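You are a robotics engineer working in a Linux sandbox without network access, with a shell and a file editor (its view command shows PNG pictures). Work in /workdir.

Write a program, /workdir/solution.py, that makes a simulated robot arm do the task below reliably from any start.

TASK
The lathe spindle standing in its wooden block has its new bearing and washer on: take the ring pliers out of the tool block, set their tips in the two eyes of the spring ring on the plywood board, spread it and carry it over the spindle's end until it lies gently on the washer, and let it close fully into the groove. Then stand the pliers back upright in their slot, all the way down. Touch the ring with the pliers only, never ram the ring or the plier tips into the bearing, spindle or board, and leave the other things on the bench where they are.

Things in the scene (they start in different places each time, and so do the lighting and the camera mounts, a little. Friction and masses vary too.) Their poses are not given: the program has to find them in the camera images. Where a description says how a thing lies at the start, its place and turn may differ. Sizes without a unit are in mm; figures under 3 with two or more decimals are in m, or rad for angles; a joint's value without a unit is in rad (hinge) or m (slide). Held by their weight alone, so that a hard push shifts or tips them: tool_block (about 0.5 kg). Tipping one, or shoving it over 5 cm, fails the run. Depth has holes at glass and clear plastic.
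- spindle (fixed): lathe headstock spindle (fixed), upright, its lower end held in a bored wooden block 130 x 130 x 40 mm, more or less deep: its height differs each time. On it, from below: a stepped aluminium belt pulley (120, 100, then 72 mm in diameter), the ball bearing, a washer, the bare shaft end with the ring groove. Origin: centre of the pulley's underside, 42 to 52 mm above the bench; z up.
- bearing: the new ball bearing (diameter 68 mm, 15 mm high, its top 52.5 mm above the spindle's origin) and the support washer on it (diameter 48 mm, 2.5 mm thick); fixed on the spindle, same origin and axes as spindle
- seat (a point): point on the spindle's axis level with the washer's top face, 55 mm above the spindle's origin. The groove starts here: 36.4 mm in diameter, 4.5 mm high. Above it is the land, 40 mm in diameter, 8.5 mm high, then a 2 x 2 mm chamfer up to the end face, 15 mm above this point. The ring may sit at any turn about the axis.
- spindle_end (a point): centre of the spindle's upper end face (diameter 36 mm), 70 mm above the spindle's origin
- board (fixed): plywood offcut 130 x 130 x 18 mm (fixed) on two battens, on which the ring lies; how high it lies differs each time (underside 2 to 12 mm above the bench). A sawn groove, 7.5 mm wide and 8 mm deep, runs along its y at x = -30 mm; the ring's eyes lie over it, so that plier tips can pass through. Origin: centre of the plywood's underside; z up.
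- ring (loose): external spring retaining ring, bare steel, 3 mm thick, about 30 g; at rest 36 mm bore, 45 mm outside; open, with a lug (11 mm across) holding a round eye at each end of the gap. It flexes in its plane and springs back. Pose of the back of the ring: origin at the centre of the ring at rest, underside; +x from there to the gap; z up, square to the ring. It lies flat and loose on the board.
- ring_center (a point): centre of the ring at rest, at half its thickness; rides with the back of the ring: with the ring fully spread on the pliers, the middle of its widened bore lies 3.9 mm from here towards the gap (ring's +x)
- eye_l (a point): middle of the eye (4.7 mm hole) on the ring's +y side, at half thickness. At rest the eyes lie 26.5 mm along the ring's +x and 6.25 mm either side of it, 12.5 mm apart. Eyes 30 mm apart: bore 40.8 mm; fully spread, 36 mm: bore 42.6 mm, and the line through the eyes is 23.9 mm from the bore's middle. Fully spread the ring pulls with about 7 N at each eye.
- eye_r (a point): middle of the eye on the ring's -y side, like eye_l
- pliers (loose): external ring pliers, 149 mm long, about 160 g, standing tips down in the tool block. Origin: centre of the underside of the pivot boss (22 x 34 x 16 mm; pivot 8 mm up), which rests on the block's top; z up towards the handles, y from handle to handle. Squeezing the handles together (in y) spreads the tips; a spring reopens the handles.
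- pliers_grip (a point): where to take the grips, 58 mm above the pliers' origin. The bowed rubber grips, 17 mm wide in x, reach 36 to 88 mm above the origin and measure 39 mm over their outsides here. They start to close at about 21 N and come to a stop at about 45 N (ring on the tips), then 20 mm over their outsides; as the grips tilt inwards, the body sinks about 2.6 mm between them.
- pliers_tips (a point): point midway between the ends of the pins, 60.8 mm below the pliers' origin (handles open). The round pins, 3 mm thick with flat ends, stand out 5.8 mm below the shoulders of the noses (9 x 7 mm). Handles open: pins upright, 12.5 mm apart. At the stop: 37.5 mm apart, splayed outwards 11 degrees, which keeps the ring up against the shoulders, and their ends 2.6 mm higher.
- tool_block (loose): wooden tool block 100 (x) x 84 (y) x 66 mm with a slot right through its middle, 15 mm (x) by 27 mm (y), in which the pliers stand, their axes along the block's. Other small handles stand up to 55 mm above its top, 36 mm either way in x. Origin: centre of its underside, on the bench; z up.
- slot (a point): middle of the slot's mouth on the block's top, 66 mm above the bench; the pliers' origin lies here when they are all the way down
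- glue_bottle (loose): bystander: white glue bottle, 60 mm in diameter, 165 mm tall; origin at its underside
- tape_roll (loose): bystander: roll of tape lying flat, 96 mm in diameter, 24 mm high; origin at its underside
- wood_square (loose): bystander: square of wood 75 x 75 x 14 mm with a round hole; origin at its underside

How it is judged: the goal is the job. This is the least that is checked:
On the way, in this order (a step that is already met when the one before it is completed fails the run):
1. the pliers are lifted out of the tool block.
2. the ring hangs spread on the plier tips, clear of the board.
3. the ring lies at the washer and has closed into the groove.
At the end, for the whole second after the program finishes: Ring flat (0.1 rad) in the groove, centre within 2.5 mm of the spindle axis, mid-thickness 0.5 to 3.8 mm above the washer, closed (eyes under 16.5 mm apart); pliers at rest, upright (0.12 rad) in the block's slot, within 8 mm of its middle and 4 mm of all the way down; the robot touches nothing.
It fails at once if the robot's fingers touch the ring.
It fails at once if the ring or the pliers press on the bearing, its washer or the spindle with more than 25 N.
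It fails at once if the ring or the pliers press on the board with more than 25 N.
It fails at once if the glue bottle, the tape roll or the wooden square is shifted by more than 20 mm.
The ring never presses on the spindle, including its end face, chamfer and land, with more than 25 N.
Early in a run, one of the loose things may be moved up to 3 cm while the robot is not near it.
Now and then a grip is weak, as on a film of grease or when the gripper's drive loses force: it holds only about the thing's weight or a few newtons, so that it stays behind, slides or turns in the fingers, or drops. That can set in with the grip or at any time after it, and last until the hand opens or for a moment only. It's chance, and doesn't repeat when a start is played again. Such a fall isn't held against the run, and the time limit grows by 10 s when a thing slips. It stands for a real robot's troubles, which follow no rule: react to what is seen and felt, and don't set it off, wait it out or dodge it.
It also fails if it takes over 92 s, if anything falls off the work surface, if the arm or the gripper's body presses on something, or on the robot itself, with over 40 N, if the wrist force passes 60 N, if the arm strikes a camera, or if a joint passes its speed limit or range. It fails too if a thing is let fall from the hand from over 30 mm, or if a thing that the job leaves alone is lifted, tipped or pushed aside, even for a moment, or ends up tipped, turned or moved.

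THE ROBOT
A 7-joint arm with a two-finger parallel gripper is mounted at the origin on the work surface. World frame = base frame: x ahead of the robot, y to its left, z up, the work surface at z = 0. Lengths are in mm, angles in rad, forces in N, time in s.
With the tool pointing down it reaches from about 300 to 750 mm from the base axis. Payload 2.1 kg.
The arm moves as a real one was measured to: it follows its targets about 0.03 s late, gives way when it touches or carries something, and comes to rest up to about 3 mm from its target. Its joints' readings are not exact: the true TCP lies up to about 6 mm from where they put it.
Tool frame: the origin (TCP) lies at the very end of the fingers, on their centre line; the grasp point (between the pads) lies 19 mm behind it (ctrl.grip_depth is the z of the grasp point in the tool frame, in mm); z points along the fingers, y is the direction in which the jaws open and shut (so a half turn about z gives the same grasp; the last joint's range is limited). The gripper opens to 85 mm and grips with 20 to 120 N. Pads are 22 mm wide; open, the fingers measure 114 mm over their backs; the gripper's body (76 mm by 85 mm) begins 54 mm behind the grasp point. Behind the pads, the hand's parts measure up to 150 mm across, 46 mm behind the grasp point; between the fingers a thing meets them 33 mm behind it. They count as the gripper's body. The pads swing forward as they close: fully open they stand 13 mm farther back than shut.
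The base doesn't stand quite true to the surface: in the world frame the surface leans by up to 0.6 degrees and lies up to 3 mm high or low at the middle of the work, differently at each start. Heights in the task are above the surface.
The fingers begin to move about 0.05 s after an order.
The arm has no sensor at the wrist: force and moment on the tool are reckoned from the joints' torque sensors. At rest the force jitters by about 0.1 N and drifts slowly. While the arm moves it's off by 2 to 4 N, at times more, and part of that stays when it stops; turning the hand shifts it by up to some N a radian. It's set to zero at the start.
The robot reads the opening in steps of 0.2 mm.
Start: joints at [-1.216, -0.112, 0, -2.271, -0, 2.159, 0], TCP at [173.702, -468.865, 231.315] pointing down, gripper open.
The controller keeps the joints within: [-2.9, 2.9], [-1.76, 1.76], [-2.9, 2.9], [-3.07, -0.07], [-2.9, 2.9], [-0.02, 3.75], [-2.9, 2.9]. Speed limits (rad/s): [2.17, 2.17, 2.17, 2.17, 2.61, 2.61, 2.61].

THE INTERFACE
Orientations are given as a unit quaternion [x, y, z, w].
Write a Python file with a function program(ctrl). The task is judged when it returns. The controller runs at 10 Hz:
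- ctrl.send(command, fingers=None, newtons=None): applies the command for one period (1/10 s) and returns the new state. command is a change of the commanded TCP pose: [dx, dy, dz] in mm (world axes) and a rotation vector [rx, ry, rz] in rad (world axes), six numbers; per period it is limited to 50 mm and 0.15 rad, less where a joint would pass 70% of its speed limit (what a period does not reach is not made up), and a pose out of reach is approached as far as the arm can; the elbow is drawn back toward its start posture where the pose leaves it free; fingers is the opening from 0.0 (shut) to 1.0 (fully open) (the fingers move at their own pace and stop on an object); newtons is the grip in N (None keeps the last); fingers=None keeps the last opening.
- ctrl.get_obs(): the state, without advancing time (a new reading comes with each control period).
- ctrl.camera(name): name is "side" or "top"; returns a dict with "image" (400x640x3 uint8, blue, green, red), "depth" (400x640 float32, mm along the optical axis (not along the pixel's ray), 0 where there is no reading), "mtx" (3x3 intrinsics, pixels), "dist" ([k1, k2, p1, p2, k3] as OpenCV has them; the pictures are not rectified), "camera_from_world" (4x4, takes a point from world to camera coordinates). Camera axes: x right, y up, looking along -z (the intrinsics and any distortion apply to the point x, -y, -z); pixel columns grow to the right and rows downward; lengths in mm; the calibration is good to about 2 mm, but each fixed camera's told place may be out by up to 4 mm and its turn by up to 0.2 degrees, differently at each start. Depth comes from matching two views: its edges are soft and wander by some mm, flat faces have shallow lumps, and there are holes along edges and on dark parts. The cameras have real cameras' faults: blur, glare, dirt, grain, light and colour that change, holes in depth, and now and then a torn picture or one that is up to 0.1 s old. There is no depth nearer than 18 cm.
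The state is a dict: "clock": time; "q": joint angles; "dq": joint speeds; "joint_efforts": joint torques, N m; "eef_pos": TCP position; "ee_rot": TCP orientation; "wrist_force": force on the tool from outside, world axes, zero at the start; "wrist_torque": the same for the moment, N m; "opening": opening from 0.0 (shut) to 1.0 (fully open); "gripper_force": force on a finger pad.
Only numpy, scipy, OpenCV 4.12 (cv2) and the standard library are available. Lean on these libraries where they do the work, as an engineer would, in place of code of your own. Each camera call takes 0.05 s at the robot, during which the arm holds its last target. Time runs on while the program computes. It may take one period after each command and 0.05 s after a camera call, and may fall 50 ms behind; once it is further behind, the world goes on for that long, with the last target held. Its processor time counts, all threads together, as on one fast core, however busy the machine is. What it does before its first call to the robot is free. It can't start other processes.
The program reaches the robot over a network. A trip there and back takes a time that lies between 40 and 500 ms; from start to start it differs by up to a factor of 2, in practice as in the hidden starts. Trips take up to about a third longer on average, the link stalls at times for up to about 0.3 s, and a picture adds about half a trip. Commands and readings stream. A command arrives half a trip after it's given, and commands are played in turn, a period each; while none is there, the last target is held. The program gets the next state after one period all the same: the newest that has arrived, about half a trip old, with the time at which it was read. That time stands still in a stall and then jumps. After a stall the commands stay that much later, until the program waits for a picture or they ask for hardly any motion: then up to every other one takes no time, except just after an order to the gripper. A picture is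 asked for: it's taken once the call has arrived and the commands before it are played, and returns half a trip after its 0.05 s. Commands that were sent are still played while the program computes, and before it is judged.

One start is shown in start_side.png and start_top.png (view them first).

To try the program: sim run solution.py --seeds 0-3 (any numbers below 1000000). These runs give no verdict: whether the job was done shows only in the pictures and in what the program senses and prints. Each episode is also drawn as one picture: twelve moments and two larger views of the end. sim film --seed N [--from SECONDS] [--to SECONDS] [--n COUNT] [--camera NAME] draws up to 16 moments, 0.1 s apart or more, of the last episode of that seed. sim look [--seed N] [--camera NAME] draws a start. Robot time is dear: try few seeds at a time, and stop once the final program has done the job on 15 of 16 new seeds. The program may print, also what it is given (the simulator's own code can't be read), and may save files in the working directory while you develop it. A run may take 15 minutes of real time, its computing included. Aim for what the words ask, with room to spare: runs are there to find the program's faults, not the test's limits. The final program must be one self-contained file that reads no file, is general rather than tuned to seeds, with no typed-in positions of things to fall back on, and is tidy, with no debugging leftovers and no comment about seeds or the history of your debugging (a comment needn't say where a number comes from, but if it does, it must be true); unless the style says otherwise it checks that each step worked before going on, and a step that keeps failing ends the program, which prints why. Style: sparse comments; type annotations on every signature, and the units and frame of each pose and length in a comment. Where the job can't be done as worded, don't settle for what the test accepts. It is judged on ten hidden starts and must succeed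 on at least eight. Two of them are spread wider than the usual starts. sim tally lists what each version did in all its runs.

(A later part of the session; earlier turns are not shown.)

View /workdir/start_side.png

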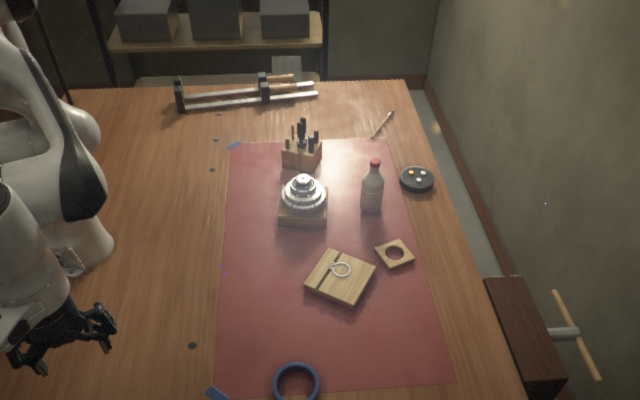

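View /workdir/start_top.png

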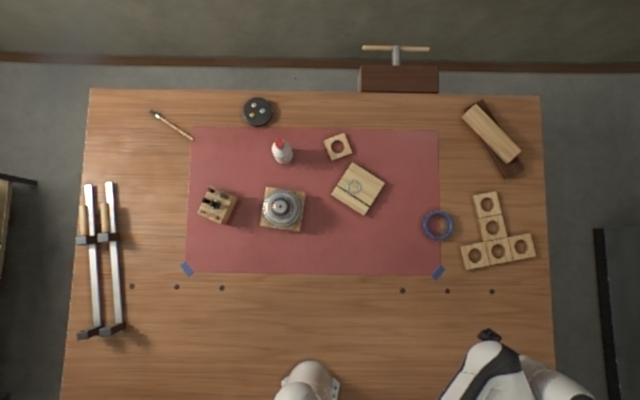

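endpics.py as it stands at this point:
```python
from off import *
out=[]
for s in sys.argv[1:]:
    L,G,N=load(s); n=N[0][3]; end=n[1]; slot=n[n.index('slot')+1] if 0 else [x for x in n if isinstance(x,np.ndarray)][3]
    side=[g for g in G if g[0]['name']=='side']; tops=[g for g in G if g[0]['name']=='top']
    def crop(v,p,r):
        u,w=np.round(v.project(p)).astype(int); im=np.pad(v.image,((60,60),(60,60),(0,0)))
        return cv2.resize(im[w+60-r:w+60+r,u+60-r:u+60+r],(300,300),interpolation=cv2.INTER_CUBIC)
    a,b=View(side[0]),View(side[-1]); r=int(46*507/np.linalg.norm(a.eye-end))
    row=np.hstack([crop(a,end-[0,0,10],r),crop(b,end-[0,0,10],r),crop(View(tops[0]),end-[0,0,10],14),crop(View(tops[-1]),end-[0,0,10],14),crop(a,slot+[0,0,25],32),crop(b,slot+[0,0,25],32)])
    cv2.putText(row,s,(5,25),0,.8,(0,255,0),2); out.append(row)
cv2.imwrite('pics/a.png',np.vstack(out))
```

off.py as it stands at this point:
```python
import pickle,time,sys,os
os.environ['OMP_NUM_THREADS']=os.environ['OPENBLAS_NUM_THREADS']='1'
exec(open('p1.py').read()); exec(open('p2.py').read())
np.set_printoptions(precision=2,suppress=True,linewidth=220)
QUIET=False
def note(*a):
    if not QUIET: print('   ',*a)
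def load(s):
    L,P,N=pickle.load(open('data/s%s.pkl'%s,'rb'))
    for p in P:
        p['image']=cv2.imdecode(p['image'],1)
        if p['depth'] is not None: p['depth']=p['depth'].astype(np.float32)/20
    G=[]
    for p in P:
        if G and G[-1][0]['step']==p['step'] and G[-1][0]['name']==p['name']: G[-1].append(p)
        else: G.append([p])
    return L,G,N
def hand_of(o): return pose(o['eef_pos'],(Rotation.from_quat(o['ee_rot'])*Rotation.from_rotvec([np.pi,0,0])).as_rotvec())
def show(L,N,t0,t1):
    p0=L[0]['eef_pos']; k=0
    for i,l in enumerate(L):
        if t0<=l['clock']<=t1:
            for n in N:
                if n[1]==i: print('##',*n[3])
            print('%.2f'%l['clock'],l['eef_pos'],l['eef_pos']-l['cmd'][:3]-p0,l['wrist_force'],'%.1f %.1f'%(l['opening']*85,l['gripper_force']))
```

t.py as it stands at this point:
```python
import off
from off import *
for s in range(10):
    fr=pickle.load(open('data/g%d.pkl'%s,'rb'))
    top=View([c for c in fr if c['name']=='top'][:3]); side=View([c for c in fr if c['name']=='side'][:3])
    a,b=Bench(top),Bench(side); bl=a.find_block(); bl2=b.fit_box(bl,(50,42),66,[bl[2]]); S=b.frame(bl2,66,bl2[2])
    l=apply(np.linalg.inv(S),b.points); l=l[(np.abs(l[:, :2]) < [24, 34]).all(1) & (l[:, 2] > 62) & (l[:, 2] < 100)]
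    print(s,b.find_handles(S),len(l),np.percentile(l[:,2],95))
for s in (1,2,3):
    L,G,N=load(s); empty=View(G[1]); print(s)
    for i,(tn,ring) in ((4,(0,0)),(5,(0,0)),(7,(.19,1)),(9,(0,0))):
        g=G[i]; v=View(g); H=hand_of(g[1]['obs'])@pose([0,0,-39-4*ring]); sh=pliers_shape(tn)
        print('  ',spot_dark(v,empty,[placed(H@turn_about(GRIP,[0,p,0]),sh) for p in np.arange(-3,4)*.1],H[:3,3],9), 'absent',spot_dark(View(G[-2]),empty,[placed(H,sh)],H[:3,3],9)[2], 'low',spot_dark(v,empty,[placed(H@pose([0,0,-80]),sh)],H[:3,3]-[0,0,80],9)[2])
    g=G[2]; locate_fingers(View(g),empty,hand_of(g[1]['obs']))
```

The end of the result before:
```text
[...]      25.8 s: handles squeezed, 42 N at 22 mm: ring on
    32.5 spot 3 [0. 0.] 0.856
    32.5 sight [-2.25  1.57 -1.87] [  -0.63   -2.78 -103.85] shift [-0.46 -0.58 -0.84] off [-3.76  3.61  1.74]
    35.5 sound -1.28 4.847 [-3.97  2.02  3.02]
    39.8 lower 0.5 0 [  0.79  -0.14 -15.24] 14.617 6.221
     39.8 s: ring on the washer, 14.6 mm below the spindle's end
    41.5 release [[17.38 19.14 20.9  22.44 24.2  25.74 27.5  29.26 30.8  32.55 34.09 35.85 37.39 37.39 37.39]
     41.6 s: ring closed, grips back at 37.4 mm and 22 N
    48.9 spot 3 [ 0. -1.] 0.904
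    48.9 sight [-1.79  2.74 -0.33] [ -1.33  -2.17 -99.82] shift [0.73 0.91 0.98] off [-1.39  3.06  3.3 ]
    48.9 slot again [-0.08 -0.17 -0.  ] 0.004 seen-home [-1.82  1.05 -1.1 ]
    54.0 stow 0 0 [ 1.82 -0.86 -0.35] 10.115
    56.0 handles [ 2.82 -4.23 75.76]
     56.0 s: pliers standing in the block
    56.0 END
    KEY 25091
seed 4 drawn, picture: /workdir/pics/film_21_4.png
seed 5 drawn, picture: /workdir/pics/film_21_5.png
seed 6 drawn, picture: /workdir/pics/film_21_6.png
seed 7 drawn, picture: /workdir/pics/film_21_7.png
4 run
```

```bash
cd /workdir; python3 endpics.py 4 5 6 7; cat > t.py <<'E'
from off import *
out=[]
for s in sys.argv[1:]:
    L,G,N=load(s); tops=[g for g in G if g[0]['name']=='top']; a,b=View(tops[0]).image.astype(float),View(tops[-1]).image.astype(float)
    d=(128+2*(b*np.median(a/(b+1))-a)).clip(0,255).astype(np.uint8)[110:290,150:490]; out.append(cv2.resize(d,None,fx=1.5,fy=1.5))
out+=[out[0]*0]*(-len(out)%3)
cv2.imwrite('pics/b.png',np.vstack([np.hstack(out[i:i+3]) for i in range(0,len(out),3)]))
E
python3 t.py 1 2 3 4 5 6 7; sim tally
```

View /workdir/pics/a.png

View /workdir/pics/b.png

```text
version 1, grab.py: 1 runs, on seeds 0; peak wrist force 0 N, highest fall 0 mm, largest shift of a thing to be left alone 0 mm
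version 2, grab.py: 9 runs, on seeds 1-9; peak wrist force 0 N, highest fall 0 mm, largest shift of a thing to be left alone 0 mm
version 3, exp.py: 1 runs, on seeds 0; peak wrist force 60 N, highest fall 0 mm, largest shift of a thing to be left alone 0 mm
version 4, exp.py: 1 runs, on seeds 0; peak wrist force 8 N, highest fall 0 mm, largest shift of a thing to be left alone 0 mm
version 5, exp.py: 1 runs, on seeds 8; peak wrist force 11 N, highest fall 1 mm, largest shift of a thing to be left alone 0 mm
version 6, exp.py: 1 runs, on seeds 3; peak wrist force 2 N, highest fall 0 mm, largest shift of a thing to be left alone 0 mm
version 7, exp.py: 3 runs, on seeds 1-3; peak wrist force 10 N, highest fall 1 mm, largest shift of a thing to be left alone 0 mm
version 8, exp.py: 4 runs, on seeds 4-7; peak wrist force 11 N, highest fall 1 mm, largest shift of a thing to be left alone 0 mm
The program as it stands hasn't run.
```

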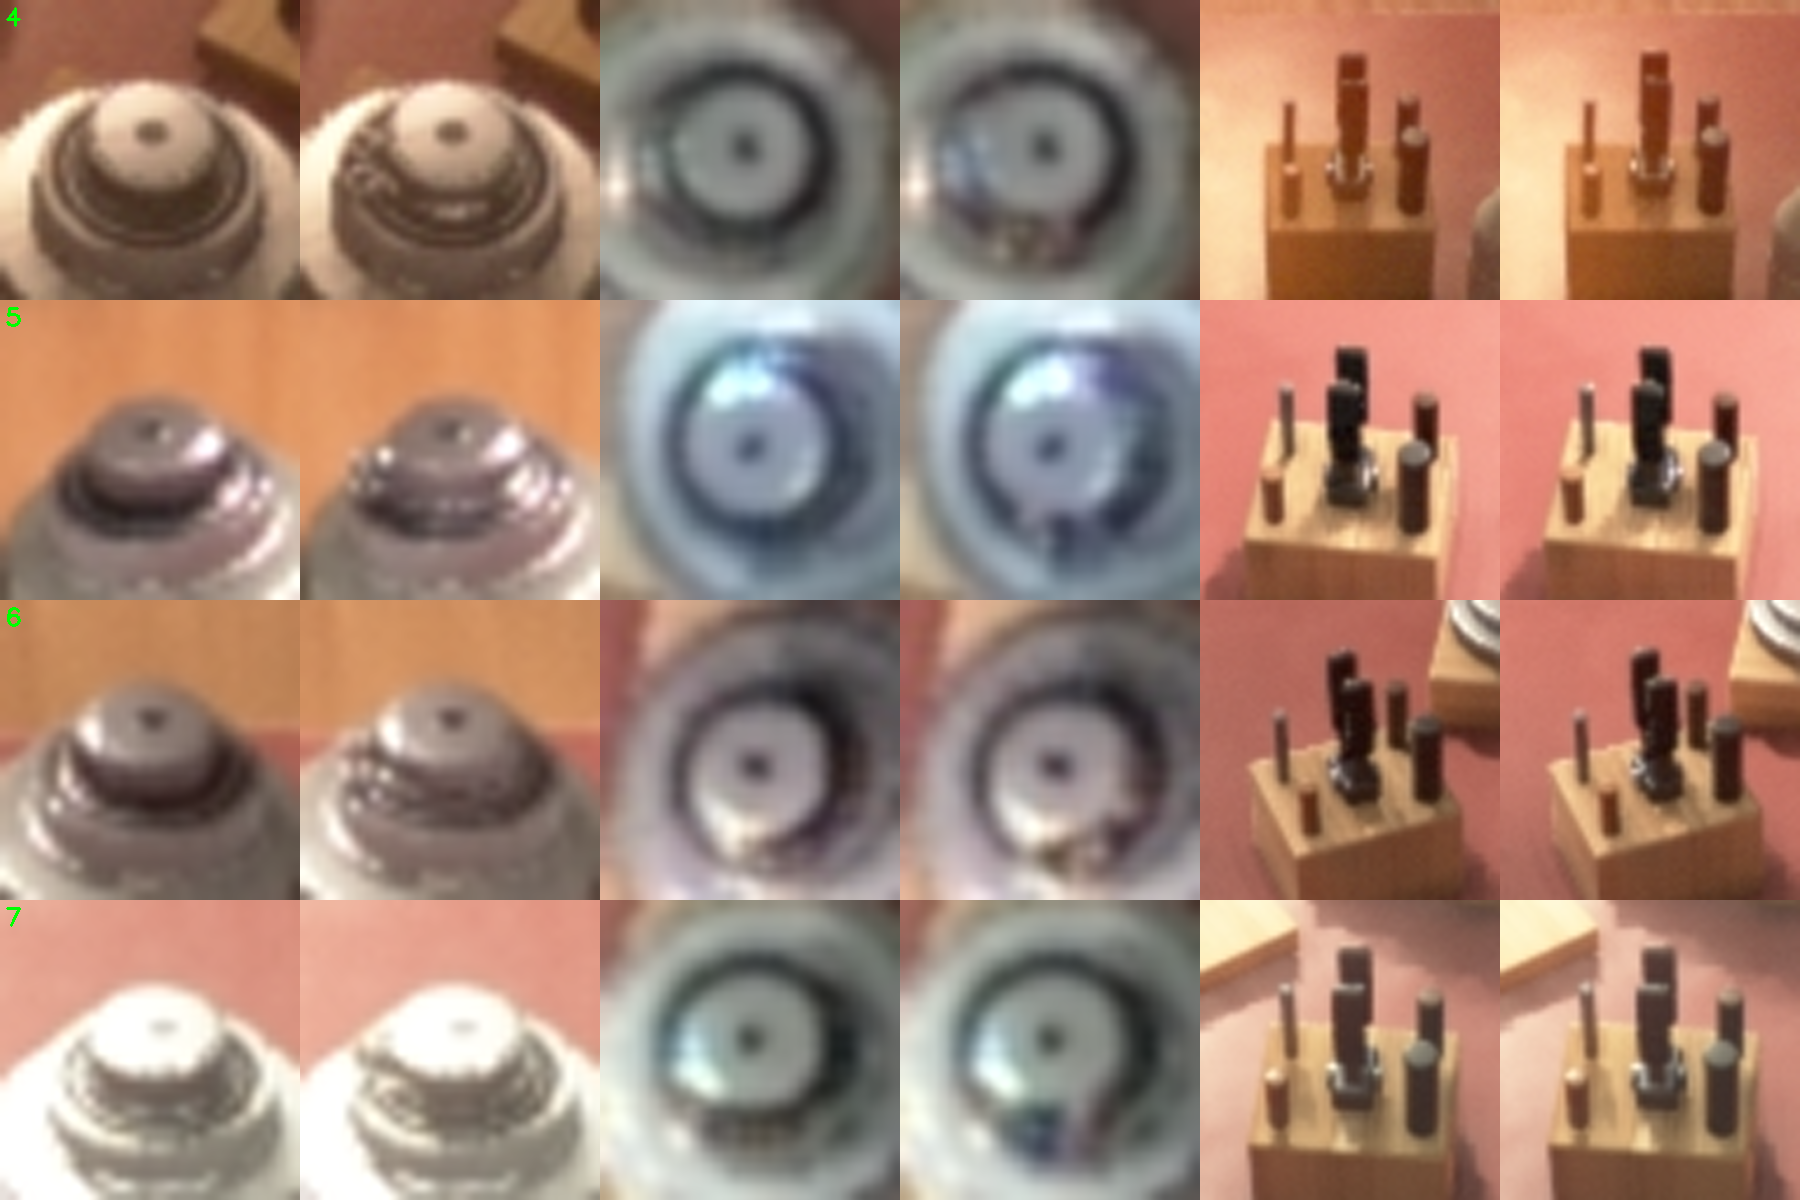

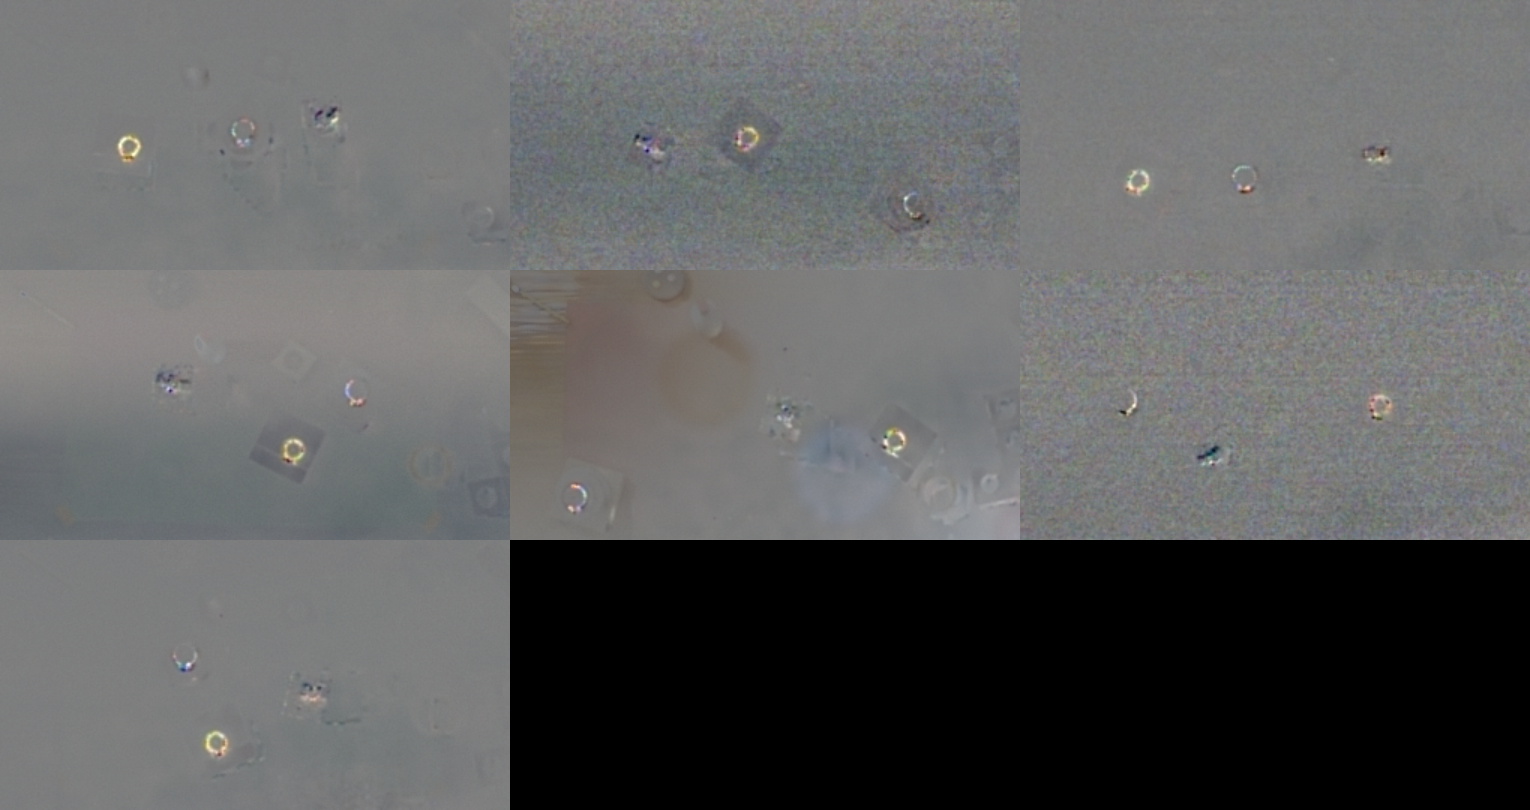

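```bash
cd /workdir; ls; cat p2.py; cat dev.py
```

```bash
cd /workdir; sed -n '/^# -* fine poses/,$p' p1.py
```

```text
all_logs.txt
data
dev.py
e1.py
e2.py
e3.py
e4.py
endpics.py
exp.py
fit.py
fit2.py
fit3.py
fit4.py
fit5.py
grab.py
log.txt
mk.sh
mot.py
off.py
p1.py
p2.py
pics
run.sh
start_side.png
start_top.png
t.py
v.py
vis.py

# ---------------------------------------------------------------- the arm

class Arm:
    """Motion of the hand, in the robot frame."""
    STROKE = 85.0

    def __init__(self, ctrl: Any) -> None:
        self.ctrl = ctrl
        self.state = ctrl.get_obs()
        self.target = self.hand
        self.point = np.zeros(3)  # the point that is steered, hand frame
        self.fresh = True  # the last period brought a new reading
        self.held: tuple[float, float] | None = None  # opening and pad force of the grip that is watched

    @property
    def hand(self) -> Array:
        turn = Rotation.from_quat(self.state["ee_rot"]) * Rotation.from_rotvec([np.pi, 0, 0])
        return pose(self.state["eef_pos"], turn.as_rotvec())

    @property
    def opening(self) -> float:
        return self.state["opening"] * self.STROKE

    @property
    def squeeze(self) -> float:
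        return self.state["gripper_force"]

    @property
    def lift_force(self) -> float:
        return float(self.state["wrist_force"][2])

    @property
    def error(self) -> Array:
        return apply(self.target, self.point) - apply(self.hand, self.point)

    def step(self, target: Array | None = None, trim: Vector = (0, 0, 0), opening: float | None = None,
             newtons: float | None = None) -> None:
        """One period. The trim is commanded on top of the target, against the arm's sag and friction."""
        target = self.target if target is None else target
        command = np.r_[target[:3, 3] - self.target[:3, 3] + trim, rotvec_of(target @ np.linalg.inv(self.target))]
        clock = self.state["clock"]
        self.state = self.ctrl.send(command, None if opening is None else opening / self.STROKE, newtons)
        self.target, self.fresh = target, self.state["clock"] > clock + 0.03
        if self.held and (abs(self.opening - self.held[0]) > 1.0 or self.squeeze < 0.5 * self.held[1]):
            self.held = None
            raise Slip(f"the grip changed to {self.opening:.1f} mm and {self.squeeze:.0f} N")

    def wait(self, periods: int) -> None:
        """Hold the target for some fresh readings."""
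        for _ in range(periods + 8):
            self.step()
            periods -= self.fresh
            if periods <= 0:
                return

    def rest(self) -> None:
        """Stop in free air, and take the pose reached as the target."""
        self.wait(1)
        for _ in range(12):
            self.step()
            if self.fresh and np.abs(self.state["dq"]).max() < 0.02:
                break
        self.target = self.hand

    def set_fingers(self, opening: float, newtons: float) -> None:
        self.held = None
        self.step(opening=opening, newtons=newtons)
        self.wait(1)
        for _ in range(15):
            before = self.opening
            self.wait(1)
            if abs(self.opening - before) < 0.3:
                return

    def watch_grip(self) -> None:
        self.held = (self.opening, self.squeeze)

    def glide(self, goal: Array, speed: float = 400.0) -> None:
        """Move the steered point along a straight line, at no more than speed mm/s."""
        start = self.target
        origin, turn = apply(start, self.point), rotvec_of(goal @ np.linalg.inv(start))
        shift = apply(goal, self.point) - origin
        length = np.linalg.norm(shift)
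        seconds = max(1.5 * length / speed, 1.5 * np.linalg.norm(turn) / 1.4, np.sqrt(length / 200), 0.1)
        for t in np.linspace(0, 1, int(np.ceil(10 * seconds)) + 1)[1:]:
            share = t * t * (3 - 2 * t)
            self.step(pose(share * shift) @ turn_about(origin, share * turn) @ start)

    def rise(self, height: float, speed: float = 100.0) -> None:
        self.glide(pose(height * UP) @ self.target, speed)

    def arrive(self, goal: Array, speed: float = 400.0) -> None:
        """Glide and stop, making up whatever the controller cut from the commands."""
        for _ in range(3):
            self.glide(goal, speed)
            self.rest()
            miss = np.linalg.inv(goal) @ self.hand
            if np.linalg.norm(miss[:3, 3]) < 6 and np.linalg.norm(rotvec_of(miss)) < 0.03:
                return
        raise Failure("the arm does not reach its goal")

    def travel(self, goal: Array, height: float) -> None:
        """Go up, across and down, with the steered point at least at the height while it crosses."""
        def raised(frame: Array) -> Array:
            return pose(max(height - apply(frame, self.point)[2], 0) * UP) @ frame

        if np.hypot(*(apply(goal, self.point) - apply(self.target, self.point))[:2]) > 40:
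            if apply(self.target, self.point)[2] < height - 6:
                self.arrive(raised(self.target), 250)
            if apply(goal, self.point)[2] < height - 6:
                self.arrive(raised(goal))
        self.arrive(goal, 250 if apply(goal, self.point)[2] < height - 6 else 400)

    def press(self, depth: float, rate: float, limit: float = 4.0, steer: float = np.inf) -> float:
        """Sink by up to depth, at rate mm per period, holding the line for the first steer mm.
        Gives the upward force once it passes the limit, or 0 if nothing was met."""
        self.wait(2)
        free, start = [self.lift_force], self.hand[2, 3]
        for _ in range(int((depth + 8) / rate) + 8):
            sunk = start - self.hand[2, 3]
            if sunk > depth:
                break
            trim = np.clip(0.2 * self.error, -1, 1) * [1, 1, 0] * (self.fresh and sunk < steer)
            self.step(pose(-rate * self.fresh * UP) @ self.target, trim)
            load = self.lift_force - np.median(free)
            if load > limit:
                return load
            if load < 1.5:
                free.append(self.lift_force)
        return 0.0

    def look(self, name: str = "side") -> tuple[View, Array]:
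        """A view, and the pose of the hand, at rest in free air, while it was taken."""
        frames = [self.ctrl.camera(name), self.ctrl.camera(name)]
        self.state = self.ctrl.get_obs()
        self.target = self.hand
        return View(frames + [self.ctrl.camera(name)]), self.hand


# ---------------------------------------------------------------- the job

class Job:
    CLEAR = 190.0  # height at which the tips pass over everything on the bench, mm
    GRASP = pose([0, 0, -39.0])  # the pliers in the hand as they are meant to be taken
    SINK = 4.1  # how far the pliers' body moves out of the hand when squeezed to the stop, mm
    GIVE = 0.1  # of the grip under a push on the tips, mm/N
    AROUND = 58.0  # opening that clears the grips, mm
    RELAXED = 37.4  # opening that holds the pliers with the tips together, mm

    def __init__(self, ctrl: Any) -> None:
        self.arm = Arm(ctrl)
        self.grip = self.GRASP  # pose of the pliers, hand frame
        self.offset = np.zeros(3)  # seen frame minus robot frame, near the hand
        self.holding = self.trusted = self.loaded = self.fitted = False
        self.survey()

    def survey(self) -> None:
        """Find the things; the poses are in the seen frame."""
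        above, self.empty = Bench(self.arm.look("top")[0]), self.arm.look()[0]
        self.bench = Bench(self.empty)
        spindle, board, block = above.find_spindle(), above.find_board(), above.find_block()
        self.end = locate_spindle(self.empty, self.bench.frame(self.bench.fit_spindle(spindle), spindle[2]))
        box = self.bench.fit_box(board, (65, 65), board[3], [board[2]])
        self.board = locate_board(self.empty, self.bench.frame(box, box[3], board[2]))
        self.eyes = locate_ring(self.empty, self.board)
        self.slot = self.find_slot(self.bench, above.frame(block, BLOCK_HEIGHT, block[2]))
        self.offset = (self.slot - above.frame(block, BLOCK_HEIGHT))[:3, 3] / 2
        self.block_offset, self.home = self.offset, pose(-self.offset) @ self.slot  # home: the slot, robot frame
        note("survey end", self.end[:3, 3], "eyes", self.eyes[:3, 3], (np.linalg.inv(self.board) @ self.eyes)[:2, 3], yaw_of(self.board), yaw_of(self.eyes), "slot", self.slot[:3, 3], yaw_of(self.slot), self.offset)

    def find_slot(self, bench: Bench, last: Array) -> Array:
        """Pose of the slot, seen frame, up to some cm from where it last was."""
        xy = bench.best(bench.share(58, 75, 0, 42) * bench.within(last[:2, 3], 50), "tool block")
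        box = bench.fit_box(xy, (50, 42), BLOCK_HEIGHT, yaw_of(last) + np.arange(-0.5, 0.6, 0.1))
        smear = 1.2 * self.empty.across(last[:3, 3])[2]  # depth draws the block out along the line of sight
        return self.bench.frame(box[:2] - smear[:2], BLOCK_HEIGHT, box[2])

    # ---- where the pliers are

    def hand_for(self, frame: Array, point: Vector = TIPS) -> Array:
        """Hand pose, robot frame, that lines the pliers up with a seen pose and puts a point of theirs on it."""
        return pose(-self.offset) @ frame @ pose(-np.asarray(point)) @ np.linalg.inv(self.grip)

    def pliers_in(self, frame: Array, point: Vector = TIPS) -> Array:
        """Where a point of the pliers is now, relative to a seen pose."""
        return apply(np.linalg.inv(frame) @ pose(self.offset) @ self.arm.hand @ self.grip, point)

    def set_grip(self, grip: Array) -> None:
        self.grip, self.arm.point = grip, apply(grip, TIPS)

    def sight(self, looks: list[tuple[View, Array]], slack: Vector) -> None:
        """Correct the offset and the pliers' pose in the hand from pictures."""
        shift, grip = locate_pliers([(view, pose(self.offset) @ hand) for view, hand in looks], self.empty, self.grip,
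                                    jaw_turn(self.arm.opening), self.loaded, slack)
        up = self.empty.across(apply(looks[-1][1] @ grip, TIPS))[1]
        slide = shift @ up / up[2]
        if abs(slide) > 9:  # more than the camera can be out
            grip, shift = grip @ pose(slide * UP), shift - (shift @ up) * up
        self.offset = self.offset + shift
        self.set_grip(grip)
        note("sight", rotvec_of(grip) * 100, self.arm.point, "shift", shift, "off", self.offset)

    def gauge(self, place: Array) -> View:
        """Bring the tips to a seen pose, and measure the pliers there from two sides."""
        swing = -1.3 if np.arctan2(place[1, 3], place[0, 3]) - yaw_of(self.hand_for(place)) < 0.9 else 1.3
        self.arm.travel(self.hand_for(place @ pose(rotvec=swing * UP)), self.CLEAR)
        first = self.arm.look()
        self.arm.arrive(self.hand_for(place))
        second = self.arm.look()
        self.sight([first, second], [0.05, 0.1, 0.04])
        return second[0]

    def sound(self, surface: Array, point: Vector) -> None:
        """Touch a surface gently with a point of the pliers: the camera leaves their distance open."""
        self.arm.glide(self.hand_for(surface @ pose(13 * UP), point), 150)
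        load = self.arm.press(26, 1.0)
        if not load:
            raise Slip("the tips did not meet the surface")
        height = self.pliers_in(surface, point)[2] + self.GIVE * load
        along = self.empty.across(surface[:3, 3])[2]
        self.offset = self.offset - along * height / along[2]
        note("sound", height, load, self.offset)
        self.arm.rise(13)

    # ---- the steps

    def look_at_block(self) -> View:
        """From above the block: update the slot, and check that the pliers stand in it."""
        view = self.arm.look()[0]
        bench = Bench(view)
        self.slot = self.find_slot(bench, self.slot)
        handles = bench.find_handles(self.slot)
        note("handles", handles)
        if handles is None or np.hypot(*handles[:2]) > 14 or handles[2] > 82:
            raise Failure("the pliers are not standing in the block")
        return view

    def take_pliers(self) -> None:
        arm = self.arm
        self.grip, self.offset, arm.point = self.GRASP, self.block_offset, np.zeros(3)
        arm.step(opening=0, newtons=20)
        arm.travel(pose(-self.offset) @ self.slot @ pose(150 * UP), self.CLEAR)
        if arm.opening > 1:
            arm.set_fingers(0, 20)
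        view = self.look_at_block()
        self.offset = self.block_offset = self.offset + locate_fingers(view, self.empty, pose(self.offset) @ arm.hand)
        note("take", self.slot[:3, 3], yaw_of(self.slot), self.offset)
        arm.step(opening=self.AROUND)
        arm.glide(self.hand_for(self.slot @ pose(85 * UP), ORIGIN), 200)
        arm.glide(self.hand_for(self.slot @ pose(13 * UP), ORIGIN), 150)
        if arm.press(11.5, 1.3, 9):
            arm.rise(100)
            raise Failure("the hand met something above the pliers")
        arm.set_fingers(0, 20)
        self.set_grip(self.GRASP)
        self.holding, self.trusted, self.taken = True, True, arm.hand
        self.home = pose(-self.offset) @ self.slot
        note("held", arm.opening, arm.squeeze, self.pliers_in(self.slot, ORIGIN))
        if not (36 < arm.opening < 42 and arm.squeeze > 15):
            raise Slip(f"the grip is {arm.opening:.1f} mm and {arm.squeeze:.0f} N")
        arm.watch_grip()
        arm.arrive(pose((self.CLEAR - apply(arm.target, arm.point)[2]) * UP) @ arm.target, 180)
        print(f"{arm.state['clock']:5.1f} s: pliers lifted out, grips {arm.opening:.1f} mm apart")

    def pick_ring(self) -> None:
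        view = self.gauge(self.eyes @ pose([-22, 5, 42]))
        moved = np.linalg.inv(self.GRASP) @ self.grip
        if np.linalg.norm(rotvec_of(moved)) > 0.12 or abs(moved[2, 3]) > 8:
            raise Slip("the pliers have shifted in the fingers")
        self.home[:3, 3] = apply(self.taken @ self.grip, ORIGIN)
        for attempt in range(2):
            if attempt:
                self.arm.arrive(self.hand_for(self.eyes @ pose([-22, 5, 42])))
                view = self.arm.look()[0]
            again = locate_ring(view, self.board)
            note("ring again", (np.linalg.inv(self.eyes) @ again)[:2, 3], yaw_of(again) - yaw_of(self.eyes))
            if attempt or np.linalg.norm((again - self.eyes) @ [BORE_AT_REST, 0, 0, 1]) > 1.5:
                self.eyes = again
            self.sound(self.eyes @ pose([BORE_AT_REST, 0, 0]), TIPS)
            if self.enter_eyes():
                if self.spread(0.35):
                    self.arm.rise(15, 50)
                    return
                self.relax(ORIGIN)
            self.arm.rise(12, 50)
        raise Failure("the tips do not get into the eyes")

    def enter_eyes(self) -> bool:
        """Lower the tips where the eyes are seen and, while they land on the lugs, around there."""
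        arm = self.arm
        arm.arrive(self.hand_for(self.eyes @ pose([-13, 0, 13])))
        self.sight([arm.look()], [0.003, 0.01, 0.005])
        right = self.empty.across(self.eyes[:3, 3])[0]
        away = np.cross(UP, right)  # the direction in which the camera is least sure
        height = 13.0
        for x, y in [(0, 0), (0, 1.1), (0, -1.1), (0.9, 0), (-0.9, 0), (0, 2.2), (0, -2.2)]:
            arm.glide(self.hand_for(pose(x * right + y * away) @ self.eyes @ pose(height * UP)))
            load = arm.press(height + 6, 0.7)
            tips = self.pliers_in(self.eyes) + self.GIVE * load * UP
            note("probe", x, y, tips, load)
            if tips[2] < RING_THICKNESS / 2:
                print(f"{arm.state['clock']:5.1f} s: tips {RING_THICKNESS - tips[2]:.1f} mm into the eyes")
                return load > 0
            arm.rise(6)
            height = 9.0
        return False

    def spread(self, lift: float) -> bool:
        """Squeeze the handles to their stop, rising by lift mm per period; tells whether the ring resisted."""
        arm = self.arm
        arm.held, start = None, arm.opening
        arm.step(opening=start - 0.6)
        curve = []
        for opening in np.r_[np.arange(start - 2.5, 14, -2.0), [14] * 3]:
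            arm.step(pose(lift * (opening > 20) * UP) @ arm.target, opening=opening, newtons=60)
            curve.append((arm.opening, arm.squeeze))
        arm.wait(1)
        self.set_grip(self.grip @ pose(self.SINK * (jaw_turn(start) - jaw_turn(0)) / jaw_turn(0) * UP))
        note("spread", np.array(curve).T, arm.opening, arm.squeeze)
        if not (15 < arm.opening < 20 and arm.squeeze > 45):
            raise Slip(f"squeezing ends at {arm.opening:.1f} mm and {arm.squeeze:.0f} N")
        openings, forces = np.array(sorted(curve)).T
        force = np.interp(22, openings, forces)
        self.loaded = force > 39.5  # at this opening the pliers' own spring takes about 35 N
        print(f"{arm.state['clock']:5.1f} s: handles squeezed, {force:.0f} N at 22 mm: {'ring on' if self.loaded else 'no ring'}")
        arm.watch_grip()
        return self.loaded

    def relax(self, shift: Array) -> bool:
        """Let the handles open while the hand moves by shift (mm, robot frame); tells whether they followed all the way."""
        arm = self.arm
        arm.held = None
        curve = []
        for opening in np.r_[np.linspace(19, self.RELAXED, 12), [self.RELAXED] * 3]:
            arm.step(pose(shift / 15) @ arm.target, opening=opening)
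            curve.append((arm.opening, arm.squeeze, arm.lift_force))
            if arm.squeeze < 14:
                break
        else:
            arm.wait(1)
        note("release", np.array(curve).T, arm.opening, arm.squeeze, self.pliers_in(self.end))
        followed = arm.squeeze >= 14
        if not followed:
            arm.set_fingers(0, 20)
        self.set_grip(self.grip @ pose(self.SINK * (jaw_turn(0) - jaw_turn(arm.opening)) / jaw_turn(0) * UP))
        arm.step(opening=0, newtons=20)
        arm.watch_grip()
        return followed

    def lower_ring(self) -> None:
        """Bring the ring down over the spindle's end until it lies on the washer."""
        arm = self.arm
        bore = np.array([BORE_SPREAD, 0, RING_TOP - RING_THICKNESS])  # middle of the ring's underside, pliers frame
        # The ring's back is held the least firmly, so it gets a little more of the clearance.
        for x, y in [(0.5, 0), (0.5, 2.5), (0.5, -2.5), (3, 0), (-2, 0)]:
            arm.glide(self.hand_for(self.end @ pose([x, y, 10]), bore))
            load = arm.press(10 + SEAT_DEPTH + 4, 0.9, 6, steer=9)
            depth = -self.pliers_in(self.end, bore)[2] - self.GIVE * load
            if load and 5 < depth < SEAT_DEPTH - 1.8:  # rubbing on the land
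                load += arm.press(SEAT_DEPTH, 0.6, 4, steer=0)
                depth = -self.pliers_in(self.end, bore)[2] - self.GIVE * load
            note("lower", x, y, self.pliers_in(self.end, bore), depth, load)
            if not load:
                raise Slip("the ring did not meet the washer")
            if depth > SEAT_DEPTH - 1.8:
                print(f"{arm.state['clock']:5.1f} s: ring on the washer, {depth:.1f} mm below the spindle's end")
                return
            arm.rise(max(depth, 0) + 10, 15)
        raise Failure("the ring does not go over the spindle")

    def fit_ring(self) -> None:
        arm = self.arm
        self.gauge(self.end @ pose([-BORE_SPREAD / 2, 0, 50]))
        self.sound(self.end @ pose([10, 0, 0]), jaw_point([0, 4.75, TIPS[2]], jaw_turn(0)))
        self.lower_ring()
        for _ in range(3):
            arm.rise(1)
            # As the ring closes its eyes move out from the axis. If it is caught on the land, it holds the handles back.
            if self.relax((BORE_SPREAD - BORE_AT_REST - 0.6) * self.end[:3, 0]):
                break
            self.spread(0.2)
            arm.press(4, 0.5, steer=0)
        else:
            raise Failure("the ring does not close into the groove")
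        self.loaded, self.fitted = False, True
        print(f"{arm.state['clock']:5.1f} s: ring closed, grips back at {arm.opening:.1f} mm and {arm.squeeze:.0f} N")
        arm.rise(12, 25)

    def stow_pliers(self) -> None:
        arm = self.arm
        self.offset = self.block_offset
        view = self.gauge(self.slot @ pose(125 * UP))
        slot = self.find_slot(Bench(view), self.slot)
        note("slot again", (slot - self.slot)[:3, 3], yaw_of(slot) - yaw_of(self.slot), "seen-home", (pose(-self.offset) @ self.slot - self.home)[:3, 3])
        mouth = pose(self.offset) @ self.home
        if np.linalg.norm((slot - self.slot)[:3, 3]) > 3.5 or abs(yaw_of(slot) - yaw_of(self.slot)) > 0.08:
            mouth, self.slot = slot @ np.linalg.inv(self.slot) @ mouth, slot
        for x, y in [(0, 0), (0, 3), (0, -3), (2.5, 0), (-2.5, 0)]:
            arm.arrive(self.hand_for(mouth @ pose([x, y, 16])), 250)
            load = arm.press(16 + 8, 2.0) or arm.press(68, 3.0, 6, steer=0)
            height = self.pliers_in(mouth, ORIGIN)[2]
            note("stow", x, y, self.pliers_in(mouth, ORIGIN), load)
            if height < 14:
                break
            arm.glide(self.hand_for(mouth @ pose([x, y, 10])), 100)
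        else:
            raise Failure("the pliers do not go into the slot")
        arm.rise(load / 3)
        self.let_go()
        self.look_at_block()
        print(f"{arm.state['clock']:5.1f} s: pliers standing in the block")

    def let_go(self) -> None:
        arm = self.arm
        arm.set_fingers(self.AROUND, 20)
        self.holding = False
        arm.arrive(pose(110 * UP) @ arm.target, 250)

    def recover(self) -> None:
        """After a slip, find out what is still in the hand."""
        arm = self.arm
        arm.held = None
        arm.rest()
        arm.set_fingers(0, 60 if self.loaded else 20)
        note("recover", arm.opening, arm.squeeze)
        if arm.opening < 8:
            self.holding = self.loaded = False
        elif self.loaded and arm.squeeze > 45:
            arm.set_fingers(26, 60)
            self.set_grip(self.grip @ pose(self.SINK * (jaw_turn(0) - jaw_turn(arm.opening)) / jaw_turn(0) * UP))
            if not self.spread(0):
                self.relax(ORIGIN)
        else:
            self.loaded = self.trusted = False
            inside = self.pliers_in(pose(self.offset) @ self.home)
            if np.hypot(*inside[:2]) < 8 and inside[2] < -8:  # still in the slot
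                arm.press(inside[2] - TIPS[2] + 2, 3.0, 6, steer=0)
                self.let_go()

    def run(self) -> None:
        for _ in range(4):
            try:
                if self.holding and not self.trusted:
                    self.stow_pliers()
                if not self.holding and not self.fitted:
                    self.take_pliers()
                if not self.loaded and not self.fitted:
                    self.pick_ring()
                if not self.fitted:
                    self.fit_ring()
                if self.holding:
                    self.stow_pliers()
                else:
                    self.look_at_block()
                return
            except Slip as slip:
                print(f"{self.arm.state['clock']:5.1f} s: slip: {slip}")
                self.recover()
        raise Failure("the pliers keep slipping")


def program(ctrl: Any) -> None:
    try:
        Job(ctrl).run()
    except Failure as failure:
        print(f"Stopped: {failure}")

# ---- dev harness
import pickle, time, zlib
LOG=[]; PICS=[]; NOTES=[]; REC=None
np.set_printoptions(precision=2,suppress=True,linewidth=220)
def note(*a):
    t=REC.last['clock'] if REC else 0
    NOTES.append((t,len(LOG),len(PICS),a)); print('%.1f'%t,*[round(float(x),3) if isinstance(x,(float,np.floating)) else x for x in a])
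class Rec:
    def __init__(s,c): s.c=c; s.grip_depth=c.grip_depth; s.last=c.get_obs(); s.sum=np.zeros(6)
    def get_obs(s): s.last=s.c.get_obs(); return s.last
    def send(s,cmd,fingers=None,newtons=None):
        s.last=s.c.send(cmd,fingers,newtons); s.sum=s.sum+cmd; LOG.append(dict(s.last,cmd=s.sum,fingers=fingers,newtons=newtons)); return s.last
    def camera(s,n):
        f=s.c.camera(n); PICS.append(dict(f,name=n,obs=s.c.get_obs(),step=len(LOG))); return f
_program=program
def program(ctrl):
    global REC
    REC=Rec(ctrl)
    try:
        _program(REC); note('END')
        if REC.last['clock']<80:
            a=Arm(REC); a.rise(40); a.glide(pose([250,-430,300],[0,0,-1.])); a.wait(1); a.look(); a.look('top')
    except Exception as e:
        if type(e).__name__!='Over': raise
    finally:
        key=int(abs(PICS[0]['camera_from_world'][0,3])*1000)
        P=[dict(p,image=cv2.imencode('.png',p['image'],[cv2.IMWRITE_PNG_COMPRESSION,1])[1],depth=(p['depth']*20).clip(0,65535).astype(np.uint16) if i<8 or p['name']=='top' else None) for i,p in enumerate(PICS[:110])]
        pickle.dump((LOG,P,NOTES),open('data/r%d.pkl'%key,'wb')); print('KEY',key)
```

```text
# ---------------------------------------------------------------- fine poses, from colour

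def locate_board(view: View, rough: Array) -> Array:
    """Pose of the board's top, set by its groove, from one that is right up to quarter turns."""
    xs, ys = np.arange(-44, -15.9, 0.5), np.arange(-56, 57, 2.0)

    def darkness(frame: Array) -> Array:
        grey = view.rectified(frame, xs, ys).sum(2)
        return np.median(grey, 0) - grey

    frame = max((rough @ pose(rotvec=k * np.pi / 2 * UP) for k in range(4)),
                key=lambda f: np.median(darkness(f), 1).max())
    trace = xs[cv2.GaussianBlur(darkness(frame), (0, 0), sigmaX=0.5, sigmaY=3).argmax(0)]
    x, slope = least_squares(lambda c: c[0] + c[1] * ys - trace, [np.median(trace), 0], loss="cauchy",
                             f_scale=0.6, x_scale=[1, 0.02]).x
    return frame @ pose([x + 30, 0, 0], -slope * UP)


def spot_ring(view: View, board: Array) -> tuple[Array, float]:
    """Rough middle of the ring in the board frame, and how plainly it shows."""
    xs = np.arange(-60, 60.1, 1.0)
    marks = view.rectified(board @ pose(1.5 * UP), xs, xs)
    marks -= np.median(marks, 1, keepdims=True)  # grain and groove run along y
    marks = (marks - cv2.GaussianBlur(marks, (0, 0), 10)).reshape(-1, 3)
    strength = np.sqrt((marks @ np.linalg.inv(np.cov(marks.T) + np.eye(3)) * marks).sum(1)).clip(0, 4)
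    radius = np.hypot(*np.mgrid[-30:31, -30:31])
    kernel, inside = np.exp(-((radius - 20.3) / 2.5) ** 2), (radius > 10) & (radius < 30)
    kernel = (kernel - kernel[inside].mean()) * inside
    score = cv2.filter2D(strength.reshape(len(xs), -1), -1, kernel / kernel[kernel > 0].sum(), borderType=cv2.BORDER_CONSTANT)
    _, peak, _, cell = cv2.minMaxLoc(score[12:-12, 12:-12])
    return xs[12:][list(cell[::-1])], peak


def locate_ring(view: View, board: Array) -> Array:
    """Pose on the board midway between the eyes, with x towards the middle of the ring."""
    middle, plainness = spot_ring(view, board)
    if plainness < 0.6:
        raise Failure("the ring was not found on the board")
    patch = Patch(view, apply(board, prism(circle(40) + middle, 0)), 0)
    local = view.on_plane(patch.pixels, board)[:, :2]
    use = (np.abs(local).max(1) < 61) & (np.abs(local - middle).max(1) < 38)
    colour, local = patch.cut(view).reshape(-1, 3)[use], local[use]
    channels = [(colour @ LUMA, 0.55), (colour[:, 2] - colour[:, 0], 1.0)]  # colour is more blurred than brightness
    stripes = np.exp(-0.5 * ((local[:, :1] - np.arange(local[:, 0].min(), local[:, 0].max() + 2, 2)) / 1.5) ** 2)
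    s = (local - middle) / 30
    wood = np.c_[stripes / stripes.sum(1, keepdims=True), s[:, 1], s[:, 1] ** 2, s[:, 0] * s[:, 1]]
    body, lugs = ring_outline()
    shape = [[prism(q, RING_THICKNESS) for q in body], [prism(q, RING_THICKNESS) for q in lugs],
             [prism(q, 0, RING_THICKNESS) for q in body + lugs]]

    def bases(x: Array) -> list[Array]:
        sharp = patch.cover(placed(board @ pose([x[0], x[1], 0], (np.pi + x[2]) * UP), shape))
        soft = cv2.GaussianBlur(sharp.reshape(*patch.shape, -1), (0, 0), 0.85).reshape(sharp.shape)
        return [np.c_[c, c[:, :1] * s, wood * (1 - c.sum(1, keepdims=True))] for c in (sharp[use], soft[use])]

    def misfit_near(x0: Array) -> Callable[[Array], Array]:
        weights = [robust_weight(b, c[0], 1 / np.sqrt(1 + 8 * b[:, :3].sum(1))) for b, c in zip(bases(x0), channels)]
        return lambda x: np.concatenate([unexplained(b, c[0], w) * w for b, c, w in zip(bases(x), channels, weights)])

    x = refine(misfit_near, [*middle, 0], [0.4, 0.4, 0.02])
    return board @ pose([x[0], x[1], 0], x[2] * UP) @ pose([-BORE_AT_REST, 0, 0])


def locate_spindle(view: View, rough: Array) -> Array:
    """Pose of the spindle's end, at the height of a rough one."""
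    shape = spindle_shape()
    patch = Patch(view, apply(rough, prism(circle(36), 2, -28)), 1)
    grey = patch.cut(view).reshape(-1, 3) @ LUMA
    u = 2 * (patch.pixels - view.project(rough[:3, 3])) / patch.shape[1]

    def basis(x: Array) -> Array:
        faces = patch.cover(placed(rough @ pose([x[0], x[1], 0]), shape))
        rest = 1 - faces.sum(1, keepdims=True)
        return np.c_[rest, rest * u, faces, faces[:, 1:] * u[:, :1], faces[:, 2:] * u[:, :1] ** 2, faces[:, 2:] * u[:, :1] ** 3]

    def misfit_near(x0: Array) -> Callable[[Array], Array]:
        start = basis(x0)
        weight = robust_weight(start, grey, 1.0 * (start[:, 0] < 0.2))
        return lambda x: unexplained(basis(x), grey, weight) * weight

    return rough @ pose([*refine(misfit_near, [0, 0], [0.4, 0.4]), 0])


def light(patch: Patch, view: View) -> Array:
    """Brightness with the camera's gamma undone, in which its blur is linear."""
    return 255 * (patch.cut(view) / 255) ** 2.2 @ LUMA


def spot_dark(view: View, empty: View, guesses: list[list[Solids]], top: Array, reach: int) -> tuple[int, Array, float]:
    """Which guess best matches what has darkened below a point, its shift in pixels and its score (up to 1)."""
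    patch = Patch(view, np.concatenate([s for guess in guesses for group in guess for s in group]), reach + 4)
    now, before = patch.cut(view) @ LUMA, patch.cut(empty) @ LUMA
    before *= np.median(now / (before + 1))
    black = np.percentile(now, 2)
    contrast = np.maximum(before - black, 1)
    trust = (np.minimum(contrast / 50, 1) ** 2).astype(np.float32)
    evidence = trust * np.clip(3 * (before - now) / contrast - 1.5, -1, 1).astype(np.float32)
    below = (patch.pixels[:, 1] > view.project(top)[1]).reshape(patch.shape)
    results = []
    for index, guess in enumerate(guesses):
        cover = patch.cover(guess).sum(1).reshape(patch.shape)
        around = (cv2.dilate(cover, np.ones((5, 5))) > 0.5) & (cover < 0.2)
        score = 0.0
        for mask, sign in ((cover > 0.7, 0.5), (around, -0.5)):
            mask = (mask & below)[reach:-reach, reach:-reach].astype(np.float32)
            score = score + sign * cv2.matchTemplate(evidence, mask, cv2.TM_CCORR) / (cv2.matchTemplate(trust, mask, cv2.TM_CCORR) + 2)
        _, peak, _, where = cv2.minMaxLoc(score)
        results.append((index, np.array(where, float) - reach, peak))
    return max(results, key=lambda result: result[2])


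class Outline:
    """Compares a picture with a shape drawn in front of the empty view."""

    def __init__(self, view: View, empty: View, shape: list[Solids], top: Array) -> None:
        self.patch = Patch(view, np.concatenate([solid for group in shape for solid in group]), 7)
        self.now, self.before = light(self.patch, view), light(self.patch, empty)
        self.inside = self.patch.pixels[:, 1] > view.project(top)[1]
        self.rows = (self.patch.pixels[:, 1:] - self.patch.pixels[:, 1].mean()) / 20

    def misfit_near(self, shape: list[Solids]) -> Callable[[list[Solids]], Array]:
        """The first two groups are dark; any further ones are shiny, and count for less."""
        cover = self.patch.cover(shape)
        covered = cover.sum(1)
        free = ((covered < 0.02) & self.inside).reshape(self.patch.shape)
        shade = cv2.GaussianBlur(free * self.now, (0, 0), 1.7) / (cv2.GaussianBlur(free * self.before, (0, 0), 1.7) + 1e-9)
        behind = (shade * self.before).ravel()

        def problem(c: Array) -> tuple[Array, Array]:
            return np.c_[c, c[:, 1:3] * self.rows], self.now.ravel() - behind * (1 - c.sum(1))

        trust = ((covered > 0.005) & self.inside) / np.sqrt(1 + 2 * covered ** 2 + 12 * cover[:, 2:].sum(1))
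        weight = robust_weight(*problem(cover), trust)
        return lambda moved: unexplained(*problem(self.patch.cover(moved)), weight) * weight


def pixel_shift(view: View, point: Array, shift: Array) -> Array:
    """A shift in pixels as mm to the right of and above the line of sight to a point."""
    return view.across(point)[:2] @ (view.on_plane(view.project(point) + shift, pose(point))[0])


def locate_fingers(view: View, empty: View, hand: Array) -> Array:
    """Shift from the robot frame to the seen frame across the line of sight, from the shut fingertips."""
    axes = view.across(hand[:3, 3])[:2]

    def shape(x: Array) -> list[Solids]:
        return placed(pose(x @ axes) @ hand, [[cuboid([-11, -7, 0], [11, 7, 40], 1)]])

    _, shift, score = spot_dark(view, empty, [shape(np.zeros(2))], apply(hand, [0, 0, 14]), 7)
    note("spot fingers", shift, score)
    if score < 0.4:
        raise Failure("the fingers are not seen")
    start = pixel_shift(view, hand[:3, 3], shift)
    outline = Outline(view, empty, shape(start), apply(hand, [0, 0, 10]) + start @ axes)

    def misfit_near(x0: Array) -> Callable[[Array], Array]:
        misfit = outline.misfit_near(shape(x0))
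        return lambda x: misfit(shape(x))

    return refine(misfit_near, start, [0.4, 0.4]) @ axes


def locate_pliers(looks: list[tuple[View, Array]], empty: View, grip: Array, turn: float, with_ring: bool,
                  slack: Vector) -> tuple[Array, Array]:
    """From views and the hand's expected seen pose in each: the hand's shift across the line of sight and
    the pliers' pose in the hand. slack: how far roll, pitch and yaw may be from those of grip."""
    shape = pliers_shape(turn) + (spread_ring_shape() if with_ring else [])
    view, hand = looks[-1]
    axes = view.across(apply(hand @ grip, TIPS))[:2]

    def held(x: Array) -> Array:
        return grip @ pose([x[5], 0, 0]) @ turn_about(GRIP, x[2:5])

    def drawn(x: Array, hand: Array) -> list[Solids]:
        return placed(pose(x[:2] @ axes) @ hand @ held(x), shape)

    starts = [np.array([0, 0, 0, pitch, 0, 0]) for pitch in np.arange(-3, 4) * 0.1]
    index, shift, score = spot_dark(view, empty, [drawn(x, hand)[:2] for x in starts], (hand @ grip)[:3, 3], 9)
    note("spot", index, shift, score)
    if score < 0.4:
        raise Slip("the pliers are not seen in the hand")
    start = starts[index]
    start[:2] = pixel_shift(view, apply(hand @ grip, TIPS), shift)
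    outlines = [Outline(v, empty, drawn(start, h), apply(h @ held(start), [0, 0, 6]) + start[:2] @ axes) for v, h in looks]
    spread = np.r_[50, 50, slack, 1.0 if len(looks) > 1 else 0.1]
    # The tips' place is fitted rather than the grips', so that it stays put while the turns are tried.
    lever = np.zeros((6, 6))
    lever[:2, 2:5] = -axes @ (hand @ grip)[:3, :3] @ np.cross(np.eye(3), TIPS - GRIP).T
    mix = np.eye(6) + lever

    def misfit_near(y0: Array) -> Callable[[Array], Array]:
        misfits = [outline.misfit_near(drawn(mix @ y0, h)) for outline, (_, h) in zip(outlines, looks)]
        return lambda y: np.concatenate([misfit(drawn(mix @ y, h)) for misfit, (_, h) in zip(misfits, looks)]
                                        + [3 * (mix @ y) / spread])

    x = mix @ refine(misfit_near, np.linalg.solve(mix, start), [0.4, 0.4, 0.008, 0.008, 0.025, 0.4])
    return x[:2] @ axes, held(x)
```

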